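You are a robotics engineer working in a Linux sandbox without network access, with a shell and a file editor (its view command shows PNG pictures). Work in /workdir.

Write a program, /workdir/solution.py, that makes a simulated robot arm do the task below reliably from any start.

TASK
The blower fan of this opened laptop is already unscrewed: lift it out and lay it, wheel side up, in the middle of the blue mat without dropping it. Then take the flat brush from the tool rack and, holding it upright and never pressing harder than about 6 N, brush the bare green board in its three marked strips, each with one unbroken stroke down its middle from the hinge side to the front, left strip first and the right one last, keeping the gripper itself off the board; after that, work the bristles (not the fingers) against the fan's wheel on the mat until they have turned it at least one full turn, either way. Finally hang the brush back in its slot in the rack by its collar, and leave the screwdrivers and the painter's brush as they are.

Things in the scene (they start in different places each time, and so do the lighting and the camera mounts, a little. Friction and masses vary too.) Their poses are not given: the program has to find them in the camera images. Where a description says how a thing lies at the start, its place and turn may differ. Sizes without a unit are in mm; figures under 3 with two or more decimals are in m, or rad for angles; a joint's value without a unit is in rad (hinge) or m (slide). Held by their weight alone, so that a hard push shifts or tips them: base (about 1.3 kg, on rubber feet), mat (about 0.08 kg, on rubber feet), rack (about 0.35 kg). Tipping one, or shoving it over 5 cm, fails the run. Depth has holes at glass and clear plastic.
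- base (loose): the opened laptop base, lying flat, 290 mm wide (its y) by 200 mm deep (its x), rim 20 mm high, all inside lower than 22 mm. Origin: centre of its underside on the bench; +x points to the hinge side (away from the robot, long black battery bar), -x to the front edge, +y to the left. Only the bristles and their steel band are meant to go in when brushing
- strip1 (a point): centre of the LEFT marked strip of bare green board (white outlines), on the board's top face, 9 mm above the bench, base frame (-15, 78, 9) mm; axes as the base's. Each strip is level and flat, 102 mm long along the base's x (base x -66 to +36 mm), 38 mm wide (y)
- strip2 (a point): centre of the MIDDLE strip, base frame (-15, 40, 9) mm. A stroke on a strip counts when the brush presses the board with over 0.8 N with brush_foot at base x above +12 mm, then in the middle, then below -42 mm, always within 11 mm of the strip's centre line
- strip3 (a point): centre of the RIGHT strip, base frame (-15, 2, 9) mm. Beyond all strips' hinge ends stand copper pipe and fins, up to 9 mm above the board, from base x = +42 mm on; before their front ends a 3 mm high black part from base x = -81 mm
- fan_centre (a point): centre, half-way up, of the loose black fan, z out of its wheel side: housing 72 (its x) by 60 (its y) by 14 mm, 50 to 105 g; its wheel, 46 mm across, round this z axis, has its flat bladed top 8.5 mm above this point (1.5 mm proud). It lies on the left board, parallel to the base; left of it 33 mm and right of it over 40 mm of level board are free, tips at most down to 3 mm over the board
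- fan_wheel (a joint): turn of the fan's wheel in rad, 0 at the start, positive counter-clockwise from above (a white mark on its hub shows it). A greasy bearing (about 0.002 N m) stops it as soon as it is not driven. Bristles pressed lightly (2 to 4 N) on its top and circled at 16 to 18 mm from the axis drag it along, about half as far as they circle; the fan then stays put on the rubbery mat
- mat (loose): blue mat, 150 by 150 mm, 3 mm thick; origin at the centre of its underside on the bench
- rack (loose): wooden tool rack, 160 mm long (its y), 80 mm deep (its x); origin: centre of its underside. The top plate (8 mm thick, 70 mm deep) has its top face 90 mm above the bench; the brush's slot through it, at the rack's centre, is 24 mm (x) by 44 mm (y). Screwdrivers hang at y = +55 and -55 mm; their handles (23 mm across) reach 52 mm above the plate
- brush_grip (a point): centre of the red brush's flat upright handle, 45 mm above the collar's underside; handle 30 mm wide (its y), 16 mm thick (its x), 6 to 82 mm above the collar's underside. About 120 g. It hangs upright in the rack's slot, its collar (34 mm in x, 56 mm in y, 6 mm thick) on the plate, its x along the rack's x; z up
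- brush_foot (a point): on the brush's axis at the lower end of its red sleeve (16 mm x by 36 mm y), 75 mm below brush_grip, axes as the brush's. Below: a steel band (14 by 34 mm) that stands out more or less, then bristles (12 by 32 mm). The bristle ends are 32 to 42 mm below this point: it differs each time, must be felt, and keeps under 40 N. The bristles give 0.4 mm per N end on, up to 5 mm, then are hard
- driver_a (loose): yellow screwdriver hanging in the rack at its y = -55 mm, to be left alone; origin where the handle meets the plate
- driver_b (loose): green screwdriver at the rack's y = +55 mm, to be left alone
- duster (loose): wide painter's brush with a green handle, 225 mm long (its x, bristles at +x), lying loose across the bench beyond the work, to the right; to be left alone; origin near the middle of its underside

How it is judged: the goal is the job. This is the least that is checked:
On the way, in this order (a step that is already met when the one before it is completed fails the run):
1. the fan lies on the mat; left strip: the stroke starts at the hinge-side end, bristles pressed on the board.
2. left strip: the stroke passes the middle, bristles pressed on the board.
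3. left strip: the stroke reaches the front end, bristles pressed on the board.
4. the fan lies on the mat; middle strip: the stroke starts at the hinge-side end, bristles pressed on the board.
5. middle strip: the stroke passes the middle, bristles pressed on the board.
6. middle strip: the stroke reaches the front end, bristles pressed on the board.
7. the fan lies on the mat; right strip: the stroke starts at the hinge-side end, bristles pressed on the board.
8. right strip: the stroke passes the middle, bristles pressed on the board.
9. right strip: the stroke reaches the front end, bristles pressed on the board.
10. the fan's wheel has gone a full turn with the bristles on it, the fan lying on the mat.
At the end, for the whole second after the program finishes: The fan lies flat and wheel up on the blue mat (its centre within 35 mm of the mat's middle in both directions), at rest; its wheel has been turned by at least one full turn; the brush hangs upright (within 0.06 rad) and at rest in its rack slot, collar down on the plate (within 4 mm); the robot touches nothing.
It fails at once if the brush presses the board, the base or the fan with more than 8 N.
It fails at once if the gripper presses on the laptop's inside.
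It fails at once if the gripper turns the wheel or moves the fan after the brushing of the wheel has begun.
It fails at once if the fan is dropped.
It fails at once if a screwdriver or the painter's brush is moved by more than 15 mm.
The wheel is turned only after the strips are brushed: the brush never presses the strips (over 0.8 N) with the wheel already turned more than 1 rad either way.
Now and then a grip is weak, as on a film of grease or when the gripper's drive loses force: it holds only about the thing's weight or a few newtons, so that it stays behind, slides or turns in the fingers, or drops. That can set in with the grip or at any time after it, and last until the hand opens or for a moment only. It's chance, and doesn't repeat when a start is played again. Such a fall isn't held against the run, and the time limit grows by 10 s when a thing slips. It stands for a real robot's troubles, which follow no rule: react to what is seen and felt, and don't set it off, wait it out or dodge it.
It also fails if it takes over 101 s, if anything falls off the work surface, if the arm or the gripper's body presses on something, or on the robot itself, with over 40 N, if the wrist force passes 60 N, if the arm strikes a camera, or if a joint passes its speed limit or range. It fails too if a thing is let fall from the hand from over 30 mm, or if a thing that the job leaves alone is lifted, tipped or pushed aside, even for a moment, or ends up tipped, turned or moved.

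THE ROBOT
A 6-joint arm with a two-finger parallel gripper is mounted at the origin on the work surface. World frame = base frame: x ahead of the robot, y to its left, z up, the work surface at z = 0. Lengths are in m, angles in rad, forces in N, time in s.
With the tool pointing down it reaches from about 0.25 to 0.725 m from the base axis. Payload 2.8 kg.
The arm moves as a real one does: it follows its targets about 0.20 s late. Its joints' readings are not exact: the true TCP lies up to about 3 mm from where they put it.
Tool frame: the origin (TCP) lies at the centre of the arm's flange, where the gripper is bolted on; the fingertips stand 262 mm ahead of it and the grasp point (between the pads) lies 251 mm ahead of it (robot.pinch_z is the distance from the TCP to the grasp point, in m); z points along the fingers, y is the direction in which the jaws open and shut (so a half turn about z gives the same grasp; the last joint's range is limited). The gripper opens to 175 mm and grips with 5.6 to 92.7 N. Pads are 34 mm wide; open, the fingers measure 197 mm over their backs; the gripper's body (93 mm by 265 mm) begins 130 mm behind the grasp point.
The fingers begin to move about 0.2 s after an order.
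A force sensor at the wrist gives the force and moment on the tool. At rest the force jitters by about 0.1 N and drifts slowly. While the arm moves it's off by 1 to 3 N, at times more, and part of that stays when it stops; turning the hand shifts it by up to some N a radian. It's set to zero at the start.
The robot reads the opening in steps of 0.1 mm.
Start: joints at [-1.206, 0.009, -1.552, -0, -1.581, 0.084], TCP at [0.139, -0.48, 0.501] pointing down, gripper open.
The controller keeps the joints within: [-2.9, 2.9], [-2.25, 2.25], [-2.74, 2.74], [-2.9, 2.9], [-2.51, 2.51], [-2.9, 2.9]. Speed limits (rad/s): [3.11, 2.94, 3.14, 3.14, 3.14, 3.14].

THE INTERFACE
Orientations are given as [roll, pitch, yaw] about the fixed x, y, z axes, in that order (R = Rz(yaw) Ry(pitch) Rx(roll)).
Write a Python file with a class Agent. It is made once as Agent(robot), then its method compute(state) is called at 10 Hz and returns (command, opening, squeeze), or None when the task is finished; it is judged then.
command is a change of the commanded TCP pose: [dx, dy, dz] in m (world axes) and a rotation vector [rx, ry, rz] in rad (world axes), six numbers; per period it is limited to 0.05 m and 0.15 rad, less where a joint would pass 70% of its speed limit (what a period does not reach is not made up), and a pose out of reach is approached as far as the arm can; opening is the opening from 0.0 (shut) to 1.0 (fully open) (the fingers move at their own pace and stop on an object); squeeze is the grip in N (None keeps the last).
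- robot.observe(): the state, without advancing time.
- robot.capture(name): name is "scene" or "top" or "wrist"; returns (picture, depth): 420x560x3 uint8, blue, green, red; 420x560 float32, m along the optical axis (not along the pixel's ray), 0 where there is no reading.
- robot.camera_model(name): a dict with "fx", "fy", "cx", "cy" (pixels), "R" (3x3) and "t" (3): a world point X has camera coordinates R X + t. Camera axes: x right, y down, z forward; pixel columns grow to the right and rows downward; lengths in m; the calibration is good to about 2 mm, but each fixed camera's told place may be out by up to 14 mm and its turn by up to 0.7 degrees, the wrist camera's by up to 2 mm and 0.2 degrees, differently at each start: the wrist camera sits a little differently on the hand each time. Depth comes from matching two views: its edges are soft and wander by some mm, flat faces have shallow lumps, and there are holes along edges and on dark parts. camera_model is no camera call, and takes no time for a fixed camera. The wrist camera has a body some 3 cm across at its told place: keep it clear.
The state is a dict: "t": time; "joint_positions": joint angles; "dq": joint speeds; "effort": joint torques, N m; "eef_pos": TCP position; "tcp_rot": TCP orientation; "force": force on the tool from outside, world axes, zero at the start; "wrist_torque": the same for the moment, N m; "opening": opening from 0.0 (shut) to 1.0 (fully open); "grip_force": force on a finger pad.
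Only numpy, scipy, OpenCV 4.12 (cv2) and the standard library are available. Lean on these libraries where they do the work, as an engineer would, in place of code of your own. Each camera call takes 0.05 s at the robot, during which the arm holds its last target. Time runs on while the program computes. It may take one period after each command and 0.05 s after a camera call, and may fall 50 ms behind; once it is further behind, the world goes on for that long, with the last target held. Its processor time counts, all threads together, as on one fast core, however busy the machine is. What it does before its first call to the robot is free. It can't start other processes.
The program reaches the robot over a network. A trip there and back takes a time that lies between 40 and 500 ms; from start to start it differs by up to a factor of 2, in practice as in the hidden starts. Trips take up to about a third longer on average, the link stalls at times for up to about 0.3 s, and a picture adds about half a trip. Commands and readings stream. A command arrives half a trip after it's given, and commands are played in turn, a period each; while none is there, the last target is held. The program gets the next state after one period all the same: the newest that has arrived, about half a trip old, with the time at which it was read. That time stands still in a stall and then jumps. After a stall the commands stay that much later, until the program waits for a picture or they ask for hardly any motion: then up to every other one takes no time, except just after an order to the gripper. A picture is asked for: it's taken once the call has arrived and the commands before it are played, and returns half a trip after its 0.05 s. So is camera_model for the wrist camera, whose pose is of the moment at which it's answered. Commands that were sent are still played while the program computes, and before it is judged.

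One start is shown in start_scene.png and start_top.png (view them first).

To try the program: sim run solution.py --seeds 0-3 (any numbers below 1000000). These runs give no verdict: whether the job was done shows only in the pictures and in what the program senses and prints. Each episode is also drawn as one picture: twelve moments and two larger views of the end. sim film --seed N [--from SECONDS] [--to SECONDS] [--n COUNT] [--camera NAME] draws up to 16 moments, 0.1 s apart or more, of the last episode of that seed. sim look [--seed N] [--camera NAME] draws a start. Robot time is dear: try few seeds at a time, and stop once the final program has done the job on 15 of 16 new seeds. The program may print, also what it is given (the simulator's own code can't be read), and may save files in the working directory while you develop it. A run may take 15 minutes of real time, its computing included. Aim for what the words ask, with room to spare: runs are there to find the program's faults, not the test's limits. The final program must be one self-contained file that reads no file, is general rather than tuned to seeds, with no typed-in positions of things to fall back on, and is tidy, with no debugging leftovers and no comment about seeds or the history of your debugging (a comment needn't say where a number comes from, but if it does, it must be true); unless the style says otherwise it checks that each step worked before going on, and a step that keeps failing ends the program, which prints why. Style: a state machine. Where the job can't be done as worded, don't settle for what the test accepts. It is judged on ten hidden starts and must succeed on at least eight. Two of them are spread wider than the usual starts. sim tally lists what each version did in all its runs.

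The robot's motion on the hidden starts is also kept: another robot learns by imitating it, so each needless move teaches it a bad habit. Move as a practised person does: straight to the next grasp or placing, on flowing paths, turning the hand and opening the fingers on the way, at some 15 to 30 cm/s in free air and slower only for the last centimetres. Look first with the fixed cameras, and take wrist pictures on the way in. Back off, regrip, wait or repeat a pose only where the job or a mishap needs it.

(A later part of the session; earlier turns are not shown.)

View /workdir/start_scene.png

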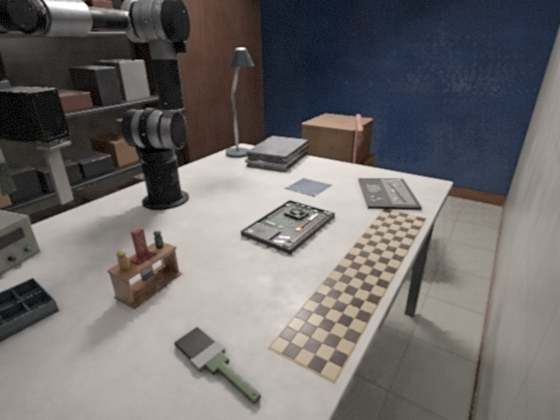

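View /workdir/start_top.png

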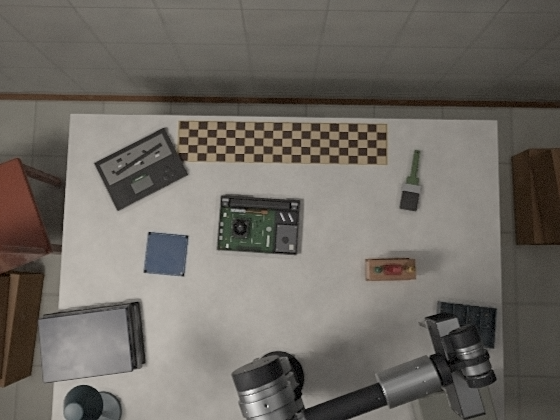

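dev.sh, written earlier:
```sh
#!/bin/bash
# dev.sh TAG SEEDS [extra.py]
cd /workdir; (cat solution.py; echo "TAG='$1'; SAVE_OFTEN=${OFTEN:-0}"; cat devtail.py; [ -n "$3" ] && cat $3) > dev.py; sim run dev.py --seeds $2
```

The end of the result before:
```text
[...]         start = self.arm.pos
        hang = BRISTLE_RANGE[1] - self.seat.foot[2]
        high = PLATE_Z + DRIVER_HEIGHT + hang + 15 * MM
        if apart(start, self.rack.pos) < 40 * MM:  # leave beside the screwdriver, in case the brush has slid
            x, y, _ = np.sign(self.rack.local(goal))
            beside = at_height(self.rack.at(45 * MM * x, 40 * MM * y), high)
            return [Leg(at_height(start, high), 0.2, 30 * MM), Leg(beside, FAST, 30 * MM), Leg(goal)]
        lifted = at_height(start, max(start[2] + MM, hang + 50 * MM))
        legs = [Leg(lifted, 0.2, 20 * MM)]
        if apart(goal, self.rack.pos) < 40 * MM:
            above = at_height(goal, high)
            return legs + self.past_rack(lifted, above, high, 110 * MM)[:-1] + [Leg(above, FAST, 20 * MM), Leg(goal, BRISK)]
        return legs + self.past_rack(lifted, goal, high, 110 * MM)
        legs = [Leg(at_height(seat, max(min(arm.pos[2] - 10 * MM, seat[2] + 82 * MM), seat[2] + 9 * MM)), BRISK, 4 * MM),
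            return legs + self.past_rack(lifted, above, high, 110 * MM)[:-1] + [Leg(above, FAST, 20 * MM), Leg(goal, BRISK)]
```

```bash
cd /workdir && cat -n solution.py | sed -n 1,520p
```

```bash
cd /workdir && cat -n solution.py | sed -n 520,800p
```

```bash
cd /workdir && cat -n solution.py | sed -n '800,$p'; cat dev.sh; cat inj.py; cat summ.py; sim tally
```

```text
     1	"""Lift a laptop's fan onto the mat, brush the board and the fan's wheel, hang the brush up.
     2	
     3	Nominal states: survey, find_laptop, grasp_fan, lay_fan, find_brush, grasp_brush, feel_board,
     4	stroke (three times), feel_wheel, turn_wheel, hang_brush.
     5	After a slip or a drop: recover_fan, recover_brush, pick_up_brush, regrip_brush.
     6	"""
     7	import copy
     8	from collections import namedtuple
     9	
    10	import cv2
    11	import numpy as np
    12	from scipy.optimize import least_squares
    13	from scipy.spatial.transform import Rotation
    14	
    15	cv2.setNumThreads(1)
    16	
    17	MM = 1e-3
    18	DT = 0.1
    19	UP = np.array([0.0, 0.0, 1.0])
    20	
    21	# Gripper
    22	FINGER_LENGTH = 262 * MM
    23	FULL_OPENING = 175 * MM
    24	PAD_WIDTH = 34 * MM
    25	FINGER_THICKNESS = 11 * MM
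    26	
    27	# Arm, roughly
    28	WRIST_LENGTH = 0.377  # from the fingertips to the wrist's bend
    29	SHOULDER = np.array([0.0, 0.0, 0.26])
    30	WRIST_RANGE = (0.30, 0.82)  # from the shoulder; further out the elbow may flip over
    31	
    32	# Laptop; x and y in its own frame
    33	LAPTOP_SIZE = (200 * MM, 290 * MM)
    34	BOARD_Z = 9 * MM
    35	STRIP_X = -15 * MM
    36	STRIP_YS = (78 * MM, 40 * MM, 2 * MM)
    37	STRIP_SIZE = (102 * MM, 38 * MM)
    38	
    39	# Fan and mat
    40	FAN_SIZE = (72 * MM, 60 * MM)
    41	FAN_HEIGHT = 14 * MM
    42	WHEEL_PROUD = 1.5 * MM
    43	WHEEL_RADIUS = 23 * MM
    44	HUB_RADIUS = 9 * MM
    45	MAT_SIZE = (150 * MM, 150 * MM)
    46	MAT_Z = 3 * MM
    47	
    48	# Rack and brush; the brush's heights count from its foot
    49	PLATE_SIZE = (70 * MM, 160 * MM)
    50	PLATE_Z = 90 * MM
    51	DRIVER_HEIGHT = 52 * MM
    52	HANDLE_SIZE = (16 * MM, 30 * MM)
    53	COLLAR_SIZE = (34 * MM, 56 * MM)
    54	SLEEVE_SIZE = (16 * MM, 36 * MM)
    55	COLLAR_BOTTOM = 30 * MM
    56	COLLAR_TOP = 36 * MM
    57	HANDLE_TOP = 112 * MM
    58	BRISTLE_RANGE = (32 * MM, 42 * MM)
    59	BRISTLE_GIVE = 0.4 * MM  # per N
    60	
    61	
    62	def about_y(angle):
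    63	    return Rotation.from_rotvec([0.0, angle, 0.0])
    64	
    65	
    66	def about_z(angle):
    67	    return Rotation.from_rotvec([0.0, 0.0, angle])
    68	
    69	
    70	def yaw_of(rot):
    71	    """Heading of a frame's x axis, read from its y axis so that it holds at any pitch."""
    72	    side = rot.apply([0.0, 1.0, 0.0])
    73	    return float(np.arctan2(-side[0], side[1]))
    74	
    75	
    76	def bearing(point):
    77	    return float(np.arctan2(point[1], point[0]))
    78	
    79	
    80	def nearest(angle, reference, period):
    81	    """The angle, give or take whole periods, that is closest to the reference."""
    82	    return reference + (angle - reference + period / 2) % period - period / 2
    83	
    84	
    85	def at_height(point, z):
    86	    return np.array([point[0], point[1], z])
    87	
    88	
    89	def apart(a, b):
    90	    """Horizontal distance."""
    91	    return np.linalg.norm((np.asarray(a) - b)[..., :2], axis=-1)
    92	
    93	
    94	class Spot(namedtuple("Spot", "pos yaw score", defaults=(1.0,))):
    95	    """A level pose, with the quality of its fit to the picture (1 is perfect)."""
    96	
    97	    def at(self, x=0.0, y=0.0, z=0.0):
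    98	        return self.pos + about_z(self.yaw).apply([x, y, z])
    99	
   100	    def local(self, point):
   101	        return about_z(-self.yaw).apply(point - self.pos)
   102	
   103	
   104	# The brush's foot, its tilt about y and its twist about itself, in a frame whose y is about
   105	# the brush's own axis `across` (0: x, 1: y).
   106	Seat = namedtuple("Seat", "foot tilt across twist", defaults=(0.0,))
   107	
   108	
   109	# --------------------------------------------------------------------------- vision
   110	
   111	class View:
   112	    """One colour and depth picture with the 3D point of each pixel."""
   113	
   114	    COLOURS = {"green": (45, 90, 20), "blue": (100, 122, 22), "red": (168, 184, 45)}  # hues, least saturation
   115	
   116	    def __init__(self, picture, depth, model):
   117	        self.K = np.array([[model["fx"], 0, model["cx"]], [0, model["fy"], model["cy"]], [0, 0, 1]])
   118	        self.R, self.t = np.asarray(model["R"]), np.asarray(model["t"])
   119	        rows, cols = np.indices(depth.shape, dtype=np.float32)
   120	        local = np.dstack([(cols - model["cx"]) / model["fx"] * depth,
   121	                           (rows - model["cy"]) / model["fy"] * depth, depth])
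   122	        self.points = cv2.transform(local.astype(np.float32), np.c_[self.R.T, -self.R.T @ self.t])
   123	        self.valid = depth > 0
   124	        self.grey = cv2.cvtColor(picture, cv2.COLOR_BGR2GRAY).astype(np.float32)
   125	        bench = self.valid & (abs(self.z) < 30 * MM)
   126	        if bench.any():
   127	            bench &= self.grey >= np.percentile(self.grey[bench][::7], 60)
   128	        self.bench = bench
   129	        white = np.maximum(cv2.mean(picture, bench.astype(np.uint8))[:3], 1.0)
   130	        self.white = white.mean()
   131	        balanced = cv2.transform(cv2.GaussianBlur(picture, (3, 3), 0), np.diag(self.white / white))
   132	        hue, self.saturation, _ = cv2.split(cv2.cvtColor(balanced, cv2.COLOR_BGR2HSV))
   133	        self.hue = np.where(hue < 20, hue + 180, hue)
   134	
   135	    @property
   136	    def z(self):
   137	        return self.points[..., 2]
   138	
   139	    @property
   140	    def eye(self):
   141	        return -self.R.T @ self.t
   142	
   143	    def reframed(self, origin, rot):
   144	        """The same picture with its points given in another frame."""
   145	        view, axes = copy.copy(self), rot.as_matrix()
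   146	        view.points = cv2.transform(self.points, np.c_[axes.T, -axes.T @ origin])
   147	        view.R, view.t = self.R @ axes, self.R @ origin + self.t
   148	        return view
   149	
   150	    def colour(self, name):
   151	        low, high, least = self.COLOURS[name]
   152	        return (self.hue >= low) & (self.hue <= high) & (self.saturation >= least)
   153	
   154	    def level(self, z, tolerance):
   155	        """+1 where the surface is at height z, -1 where it is lower, 0 where hidden or unknown."""
   156	        rise = self.z - z
   157	        return self.valid * np.where(rise < -tolerance, -1.0, rise < tolerance)
   158	
   159	    def inside(self, spot, size):
   160	        """Mask of the pixels whose points lie over a rectangle centred on a spot."""
   161	        x, y = np.moveaxis(self.reframed(spot.pos, about_z(spot.yaw)).points[..., :2], -1, 0)
   162	        return self.valid & (abs(x) < size[0] / 2) & (abs(y) < size[1] / 2)
   163	
   164	    def height(self, mask, near, tolerance=6 * MM):
   165	        """Median height of the masked points that are near a given height."""
   166	        z = self.z[mask & self.valid & (abs(self.z - near) < tolerance)]
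   167	        return float(np.median(z)) if z.size > 10 else near
   168	
   169	    def from_above(self, image, centre, half, step):
   170	        """Resample an image on the level plane through centre; rows run along x, columns along y."""
   171	        count = 2 * int(half / step) + 1
   172	        corner = np.asarray(centre) - step * (count // 2) * np.array([1.0, 1.0, 0.0])
   173	        H = self.K @ np.c_[self.R[:, 1] * step, self.R[:, 0] * step, self.R @ corner + self.t]
   174	        return cv2.warpPerspective(image.astype(np.float32), H, (count, count),
   175	                                   flags=cv2.INTER_LINEAR | cv2.WARP_INVERSE_MAP)
   176	
   177	    def match(self, layers, radius, centre, span, yaws, step):
   178	        """Best pose of a pattern within span of centre. A layer is (feature image, pattern function)."""
   179	        n = int(radius / step)
   180	        gx, gy = np.mgrid[-n:n + 1, -n:n + 1].astype(np.float32) * step
   181	        maps = [self.from_above(image, centre, span + radius, step) for image, _ in layers]
   182	        scores = []
   183	        for yaw in yaws:
   184	            c, s = np.cos(yaw), np.sin(yaw)
   185	            patterns = [shape(c * gx + s * gy, c * gy - s * gx, step).astype(np.float32) for _, shape in layers]
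   186	            total = sum(cv2.matchTemplate(m, p, cv2.TM_CCORR) for m, p in zip(maps, patterns))
   187	            scores.append(total / sum(abs(p).sum() for p in patterns))
   188	        scores = np.array(scores)
   189	        best = np.unravel_index(scores.argmax(), scores.shape)
   190	        k, i, j = (best[a] + peak_offset(scores[best[:a] + (slice(None),) + best[a + 1:]], best[a])
   191	                   for a in range(3))
   192	        middle = scores.shape[1] // 2
   193	        pos = np.asarray(centre) + step * np.array([i - middle, j - middle, 0.0])
   194	        return Spot(pos, float(np.interp(k, np.arange(len(yaws)), yaws)), float(scores[best]))
   195	
   196	    def largest_patch(self, mask):
   197	        """Points of the largest patch of a mask on the bench within the arm's reach, or None."""
   198	        reach = np.hypot(self.points[..., 0], self.points[..., 1])
   199	        mask = mask & self.valid & (reach > 0.22) & (reach < 0.82) & (self.points[..., 0] > 0.15) & (self.z > -0.05)
   200	        count, labels = cv2.connectedComponents(cv2.dilate(mask.astype(np.uint8), np.ones((3, 3), np.uint8)))
   201	        if count < 2:
   202	            return None
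   203	        return self.points[mask & (labels == np.bincount(labels[mask]).argmax())].astype(float)
   204	
   205	
   206	def peak_offset(values, i):
   207	    """Sub-sample position of the peak at index i, from a parabola through its neighbours."""
   208	    if not 0 < i < len(values) - 1:
   209	        return 0.0
   210	    a, b, c = values[i - 1:i + 2]
   211	    return 0.5 * (a - c) / min(a - 2 * b + c, -1e-9)
   212	
   213	
   214	def spread(middle, half, step):
   215	    return middle + np.arange(-half, half + step / 2, step)
   216	
   217	
   218	def signed(mask):
   219	    return 2.0 * mask - 1.0
   220	
   221	
   222	def box(x, y, size, step, grow=0.0):
   223	    """1 inside a centred rectangle and 0 outside, with an edge one sample wide."""
   224	    outside = np.maximum(abs(x) - size[0] / 2, abs(y) - size[1] / 2) - grow
   225	    return np.clip(0.5 - outside / step, 0, 1)
   226	
   227	
   228	def disc(x, y, radius, step):
   229	    return np.clip(0.5 - (np.hypot(x, y) - radius) / step, 0, 1)
   230	
   231	
   232	def outline(size, band):
   233	    """Pattern that is +1 in a band inside a rectangle's edge and -1 in a band outside it."""
   234	    return lambda x, y, step: (2 * box(x, y, size, step) - box(x, y, size, step, band)
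   235	                               - box(x, y, size, step, -band))
   236	
   237	
   238	def board_pattern(x, y, step):
   239	    """The green part of the laptop, about the laptop's centre."""
   240	    return 0.5 * box(x - STRIP_X, y - STRIP_YS[1], (130 * MM, 180 * MM), step)
   241	
   242	
   243	def strips_pattern(x, y, step):
   244	    """The strips' white outlines, about the middle strip's centre."""
   245	    return np.max([box(x, y - dy, STRIP_SIZE, step, MM) - box(x, y - dy, STRIP_SIZE, step, -MM)
   246	                   for dy in np.subtract(STRIP_YS, STRIP_YS[1])], axis=0)
   247	
   248	
   249	def fan_pattern(x, y, step):
   250	    return outline(FAN_SIZE, 3 * MM)(x, y, step) + disc(x, y, HUB_RADIUS, step)
   251	
   252	
   253	def blades_pattern(x, y, step):
   254	    return disc(x, y, WHEEL_RADIUS, step) - 3 * disc(x, y, HUB_RADIUS, step)
   255	
   256	
   257	def red_patch(view):
   258	    """Points of the brush's red parts, or None."""
   259	    return view.largest_patch(view.colour("red") & (view.z < 210 * MM))
   260	
   261	
   262	def locate_all(view):
   263	    """Rough poses of the laptop, the mat and the rack in the top picture, or None."""
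   264	    bench = view.points[view.bench][::20].astype(float)
   265	    if len(bench) < 100:
   266	        return None
   267	    plane = least_squares(lambda p: bench[:, :2] @ p[:2] + p[2] - bench[:, 2], np.zeros(3),
   268	                          loss="soft_l1", f_scale=5 * MM).x
   269	    rise = view.z - view.points[..., :2] @ plane[:2] - plane[2]
   270	    flat = abs(rise) < 30 * MM
   271	    green, blue = view.colour("green") & flat, view.colour("blue") & flat
   272	    patches = [view.largest_patch(green), view.largest_patch(blue), red_patch(view)]
   273	    if any(patch is None for patch in patches):
   274	        return None
   275	    board, mat, brush = (np.median(patch, axis=0) for patch in patches)
   276	    dark_and_raised = (np.clip((0.65 - view.grey / view.white) / 0.15, -1, 1)
   277	                       + np.clip(rise / (7 * MM) - 1, -1, 1) * view.valid) / 2
   278	    plate = at_height(brush, plane @ [*brush[:2], 1.0] + PLATE_Z)
   279	    return (view.match([(dark_and_raised, outline(LAPTOP_SIZE, 10 * MM)), (green, board_pattern)], 190 * MM,
   280	                       board, 110 * MM, spread(0, 0.8, 0.05), 4 * MM),
   281	            view.match([(signed(blue), outline(MAT_SIZE, 15 * MM))], 130 * MM,
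   282	                       mat, 40 * MM, spread(0, 0.8, 0.1), 4 * MM),
   283	            view.match([(signed(rise > 50 * MM) * view.valid, outline(PLATE_SIZE, 15 * MM))], 110 * MM,
   284	                       plate, 30 * MM, spread(0, 1.5, 0.075), 4 * MM))
   285	
   286	
   287	def locate_strips(view, guess):
   288	    """Pose of the middle strip's centre, from the white outlines."""
   289	    z = view.height(view.colour("green"), BOARD_Z)
   290	    lines = cv2.morphologyEx(view.grey, cv2.MORPH_TOPHAT, np.ones((5, 5), np.uint8))
   291	    layers = [(np.clip(lines / (0.2 * view.white), 0, 1.5) * (abs(view.z - z) < 3 * MM), strips_pattern)]
   292	    rough = view.match(layers, 80 * MM, at_height(guess.pos, z), 50 * MM, spread(guess.yaw, 0.09, 0.03), MM)
   293	    return view.match(layers, 80 * MM, rough.pos, 3 * MM, spread(rough.yaw, 0.02, 0.01), MM)
   294	
   295	
   296	def locate_fan(view, centre, span, yaws):
   297	    """Pose of the centre of the level fan's top face, looked for at the height of centre."""
   298	    layers = [(view.level(centre[2], 5 * MM), fan_pattern)]
   299	    rough = view.match(layers, 52 * MM, centre, span, yaws, 1.5 * MM)
   300	    z = view.height(view.inside(rough, FAN_SIZE), centre[2], 3 * MM)
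   301	    return view.match(layers, 52 * MM, at_height(rough.pos, z), 3 * MM, spread(rough.yaw, 0.06, 0.02), 0.7 * MM)
   302	
   303	
   304	def locate_loose_fan(view, centre, span):
   305	    """Top centre and turn of a wheel-up fan that may lie at a slant, or None.
   306	
   307	    The wheel is told by the grooves between its blades, the slant by a plane through the ridges.
   308	    """
   309	    z = np.where(view.valid, view.z, -1.0).astype(np.float32)
   310	    ridges = cv2.morphologyEx(cv2.medianBlur(z, 3), cv2.MORPH_CLOSE, np.ones((11, 11), np.uint8))
   311	    near = abs(ridges - centre[2]) < 30 * MM
   312	    grooves = near & (ridges - z > 3 * MM)
   313	    wheel = view.match([(grooves, blades_pattern)], 25 * MM, centre, span, [0.0], 1.5 * MM)
   314	    sight = (wheel.pos - view.eye) / np.linalg.norm(wheel.pos - view.eye)
   315	    off_sight = np.linalg.norm(np.cross(view.points - view.eye, sight), axis=-1)
   316	    tops = view.points[near & (off_sight < 27 * MM) & (ridges - z < 2 * MM)].astype(float)
   317	    if wheel.score < 0.15 or len(tops) < 100:
   318	        return None
   319	    middle = np.median(tops, axis=0)
   320	    x, y, rise = (tops - middle).T
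   321	    a, b, c = least_squares(lambda p: p[0] * x + p[1] * y + p[2] - rise, np.zeros(3), loss="soft_l1", f_scale=MM).x
   322	    slant = Rotation.align_vectors([[-a, -b, 1.0] if np.hypot(a, b) > 0.04 else UP], [UP])[0]
   323	    origin = middle + c * UP
   324	    fan = locate_fan(view.reframed(origin, slant), np.zeros(3), 15 * MM, spread(0, np.pi / 2, 0.08))
   325	    return (origin + slant.apply(fan.pos), slant * about_z(fan.yaw)) if fan.score > 0.45 else None
   326	
   327	
   328	def locate_mat(view, guess):
   329	    blue = view.colour("blue")
   330	    z = view.height(blue, MAT_Z)
   331	    rise = cv2.medianBlur(np.ascontiguousarray(view.z), 5) - z
   332	    feature = (abs(rise) < 8 * MM) * np.where(blue, 1.0, signed(rise > -MAT_Z / 2))  # glare can hide the colour
   333	    layers = [(feature, outline(MAT_SIZE, 10 * MM))]
   334	    return view.match(layers, 122 * MM, at_height(guess.pos, z), 40 * MM, spread(guess.yaw, 0.1, 0.05), 2 * MM)
   335	
   336	
   337	def locate_rack(view, guess):
   338	    """Pose of the slot's centre on the plate's top face."""
   339	    z = view.height(view.inside(guess, PLATE_SIZE), PLATE_Z, 5 * MM)
   340	    layers = [(view.level(z, 15 * MM), outline(PLATE_SIZE, 6 * MM))]
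   341	    rough = view.match(layers, 97 * MM, at_height(guess.pos, z), 40 * MM, spread(guess.yaw, 0.15, 0.05), 2 * MM)
   342	    return view.match(layers, 97 * MM, rough.pos, 4 * MM, spread(rough.yaw, 0.03, 0.015), MM)
   343	
   344	
   345	def locate_upright_brush(view, foot, yaws):
   346	    """Pose of the foot of a brush that hangs or stands near the given point, from its handle's top."""
   347	    top = foot + HANDLE_TOP * UP
   348	    top[2] = view.height(view.inside(Spot(top, 0.0), (50 * MM, 50 * MM)), top[2], 4 * MM)
   349	    layers = [(view.level(top[2], 5 * MM), outline(HANDLE_SIZE, 4 * MM))]
   350	    handle = view.match(layers, 24 * MM, top, 12 * MM, yaws, 0.5 * MM)
   351	    return handle._replace(pos=handle.pos - HANDLE_TOP * UP)
   352	
   353	
   354	def fit_brush(view, near, across, tilts):
   355	    """Seat of a brush whose axis lies in the view's plane y = 0, near the origin, or None.
   356	
   357	    The side profile of its red parts is fitted to the points in that plane, from each starting tilt.
   358	    """
   359	    x, y, z = np.moveaxis(view.points, -1, 0)
   360	    middle_band = (abs(y) < HANDLE_SIZE[across] / 2 - 4 * MM) & (np.hypot(x, z) < near)
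   361	    points = view.points[view.valid & view.colour("red") & middle_band].astype(float)
   362	    if len(points) < 100:
   363	        return None
   364	    seen = points[::len(points) // 300 + 1, ::2]
   365	    handle, collar, sleeve = (size[1 - across] / 2 for size in (HANDLE_SIZE, COLLAR_SIZE, SLEEVE_SIZE))
   366	    side = np.array([[handle, HANDLE_TOP], [handle, COLLAR_TOP], [collar, COLLAR_TOP],
   367	                     [collar, COLLAR_BOTTOM], [sleeve, COLLAR_BOTTOM], [sleeve, 0.0]]) - [0.0, HANDLE_TOP]
   368	    corners = np.r_[side[::-1] * [-1, 1], side]
   369	
   370	    def axes(tilt):
   371	        return np.array([[np.cos(tilt), np.sin(tilt)], [-np.sin(tilt), np.cos(tilt)]])
   372	
   373	    def misfit(pose, starts, edges):
   374	        local = ((seen - pose[:2]) @ axes(pose[2]))[:, None] - starts
   375	        along = np.clip((local * edges).sum(-1) / (edges ** 2).sum(-1), 0, 1)
   376	        return np.linalg.norm(local - along[..., None] * edges, axis=-1).min(axis=1)
   377	
   378	    fits = []
   379	    for tilt in tilts:
   380	        along = seen @ axes(tilt)[:, 1]
   381	        top = np.median(seen[along > np.percentile(along, 95)], axis=0)
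   382	        starts, edges = corners[:-1], np.diff(corners, axis=0)
   383	        to_eye = (view.eye[::2] - top) @ axes(tilt) - starts
   384	        facing = edges[:, 0] * to_eye[:, 1] - edges[:, 1] * to_eye[:, 0] > 0
   385	        fits.append(least_squares(misfit, [*top, tilt], args=(starts[facing], edges[facing]),
   386	                                  loss="cauchy", f_scale=MM, x_scale=[MM, MM, 0.02], max_nfev=25))
   387	    fit = min(fits, key=lambda f: f.cost)
   388	    if np.median(fit.fun) > 1.5 * MM:
   389	        return None
   390	    tilt = float(fit.x[2])
   391	    middle = fit.x[:2] - axes(tilt)[:, 1] * HANDLE_TOP / 2
   392	    out, up = ((points[:, ::2] - fit.x[:2]) @ axes(tilt)).T
   393	    face = (abs(abs(out) - handle) < 3 * MM) & (up < -15 * MM) & (up > COLLAR_TOP - HANDLE_TOP + 8 * MM)
   394	    twist = -np.polyfit(points[face, 1], out[face], 1)[0] if face.sum() > 100 else 0.0
   395	    tilt, twist = tilt * (abs(tilt) > 0.03), float(twist) * (abs(twist) > 0.07)  # less than that is noise
   396	    foot = middle - axes(tilt)[:, 1] * HANDLE_TOP / 2
   397	    return Seat(np.array([foot[0], 0.0, foot[1]]), tilt, across, twist)
   398	
   399	
   400	def locate_lying_brush(view, points):
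   401	    """A frame along the lying brush that these red points belong to and its Seat in it, or None."""
   402	    middle = points.mean(axis=0)
   403	    direction = np.linalg.svd((points - middle)[:, :2], full_matrices=False)[2][0]
   404	    frame = Spot(middle, nearest(bearing(direction), bearing(middle), np.pi))
   405	    x, y, _ = frame.local(points).T
   406	    slices = [(at, *np.percentile(y[abs(x - at) < 3 * MM], [2, 98]))
   407	              for at in spread(0, 42 * MM, 6 * MM) if (abs(x - at) < 3 * MM).sum() > 10]
   408	    if len(slices) < 8:
   409	        return None
   410	    at, left, right = np.array(slices).T
   411	    slope, offset = least_squares(lambda p: p[0] * at + p[1] - (left + right) / 2, [0.0, 0.0],
   412	                                  loss="soft_l1", f_scale=MM).x
   413	    frame = Spot(frame.at(y=offset), frame.yaw + slope)
   414	    across = int(np.median(right - left) > np.mean(HANDLE_SIZE))
   415	    seat = fit_brush(view.reframed(frame.pos, about_z(frame.yaw)), 80 * MM, across, (-np.pi / 2, np.pi / 2))
   416	    return None if seat is None else (frame, seat)
   417	
   418	
   419	def locate_mark(view, wheel):
   420	    """Direction of the hub's white mark from the wheel's axis, or None."""
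   421	    step = 0.3 * MM
   422	    grey = view.from_above(view.grey, wheel, HUB_RADIUS, step)
   423	    hidden = view.from_above(view.valid & (view.z > wheel[2] + 10 * MM), wheel, HUB_RADIUS, step) > 0.1
   424	    x, y = (np.indices(grey.shape) - grey.shape[0] // 2) * step
   425	    hub = ~hidden & (np.hypot(x, y) < HUB_RADIUS - 0.5 * MM)
   426	    if hub.sum() < 100:
   427	        return None
   428	    dull, bright = np.median(grey[hub]), grey[hub].max()
   429	    if bright < 1.4 * dull + 10:
   430	        return None
   431	    mark = hub & (grey > (dull + bright) / 2)
   432	    return float(np.arctan2(y[mark].mean(), x[mark].mean()))
   433	
   434	
   435	def finger_offset(view, gap):
   436	    """Where the fingers appear against where they are, in a view in the hand's frame."""
   437	    points = view.points[view.valid & (view.z > 12 * MM) & (view.z < 50 * MM)]
   438	    offsets = []
   439	    for side in (1, -1):
   440	        x, y = points[:, 0], side * points[:, 1] - gap / 2
   441	        pad = (abs(x) < 10 * MM) & (abs(y) < 6 * MM)
   442	        if pad.sum() < 20:
   443	            return np.zeros(3)
   444	        dy = np.median(y[pad])
   445	        front = (y > dy + 3 * MM) & (y < dy + 7 * MM) & (abs(x - PAD_WIDTH / 2) < 6 * MM)
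   446	        if front.sum() < 20:
   447	            return np.zeros(3)
   448	        offsets.append([np.median(x[front]) - PAD_WIDTH / 2, side * dy, 0.0])
   449	    return np.mean(offsets, axis=0)
   450	
   451	
   452	def finger_floor(view, origin, rot, width, jaws):
   453	    """Height, in a grasp's frame, of the highest thing that the two fingers would come down on."""
   454	    x, y, z = np.moveaxis(view.reframed(origin, rot).points, -1, 0)
   455	    under = (view.valid & (abs(x) < PAD_WIDTH / 2 + 2 * MM) & (z < 60 * MM)
   456	             & (abs(y) > width / 2 + 3.5 * MM) & (abs(y) < jaws / 2 + FINGER_THICKNESS + 2 * MM))
   457	    return float(np.percentile(z[under], 99)) if under.sum() > 100 else np.inf
   458	
   459	
   460	# --------------------------------------------------------------------------- motion
   461	
   462	FAST = 0.30
   463	BRISK = 0.15
   464	CAREFUL = 0.04
   465	ACCELERATION = 0.5
   466	TURN_RATE = 1.0
   467	SETTLE = 0.5
   468	FLIP = Rotation.from_rotvec([np.pi, 0.0, 0.0])
   469	
   470	Leg = namedtuple("Leg", "end speed blend", defaults=(FAST, 0.0))
   471	Reading = namedtuple("Reading", "t pos force")
   472	
   473	
   474	class Mishap(Exception):
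   475	    """Something went wrong; `state` is the state that deals with it, or None to give up."""
   476	
   477	    def __init__(self, why, state=None):
   478	        super().__init__(why)
   479	        self.state = state
   480	
   481	
   482	def timed_path(start, legs, acceleration=ACCELERATION, least_time=0.0):
   483	    """One point per period along straight legs with rounded corners, from rest to rest.
   484	
   485	    Returns the points and, for each, how many legs have been covered.
   486	    """
   487	    corners = np.array([start] + [leg.end for leg in legs], float)
   488	    lengths = np.maximum(np.linalg.norm(np.diff(corners, axis=0), axis=1), 1e-9)
   489	    at = np.r_[0.0, np.cumsum(lengths)]
   490	    s = np.linspace(0, at[-1], max(int(at[-1] / (0.25 * MM)), 8))
   491	    path = np.column_stack([np.interp(s, at, axis) for axis in corners.T])
   492	    for i, leg in enumerate(legs[:-1], 1):
   493	        blend = min(leg.blend, lengths[i - 1] * (1.0 if i == 1 else 0.5),
   494	                    lengths[i] * (1.0 if i == len(legs) - 1 else 0.5))
   495	        near = abs(s - at[i]) < blend
   496	        if near.any():
   497	            bend = (corners[i + 1] - corners[i]) / lengths[i] - (corners[i] - corners[i - 1]) / lengths[i - 1]
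   498	            path[near] += np.outer((blend - abs(s[near] - at[i])) ** 2 / (4 * blend), bend)
   499	    covered = np.interp(s, at, np.arange(len(at)))
   500	    steps = np.diff(path, axis=0)
   501	    ds = np.maximum(np.linalg.norm(steps, axis=1), 1e-12)
   502	    curvature = np.linalg.norm(np.diff(steps / ds[:, None], axis=0), axis=1) / ds[1:]
   503	    limit = np.array([leg.speed for leg in legs])[np.minimum(covered.astype(int), len(legs) - 1)] ** 2
   504	    limit[1:-1] = np.minimum(limit[1:-1], 2 * acceleration / np.maximum(curvature, 1e-6))
   505	    limit[[0, -1]] = 0.0
   506	    gain = 2 * acceleration * np.r_[0.0, np.cumsum(ds)]
   507	    speed = np.sqrt(np.maximum(np.minimum(np.minimum.accumulate(limit - gain) + gain,
   508	                                          np.minimum.accumulate((limit + gain)[::-1])[::-1] - gain), 0))
   509	    times = np.r_[0.0, np.cumsum(2 * ds / np.maximum(speed[1:] + speed[:-1], 1e-9))]
   510	    ticks = np.linspace(0, times[-1], int(np.ceil(max(times[-1], least_time, DT) / DT)) + 1)[1:]
   511	    return (np.column_stack([np.interp(ticks, times, axis) for axis in path.T]),
   512	            np.interp(ticks, times, covered))
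   513	
   514	
   515	def shoulder_to_wrist(pos, rot):
   516	    return pos + rot.apply(WRIST_LENGTH * UP) - SHOULDER
   517	
   518	
   519	def never():
   520	    return False
```

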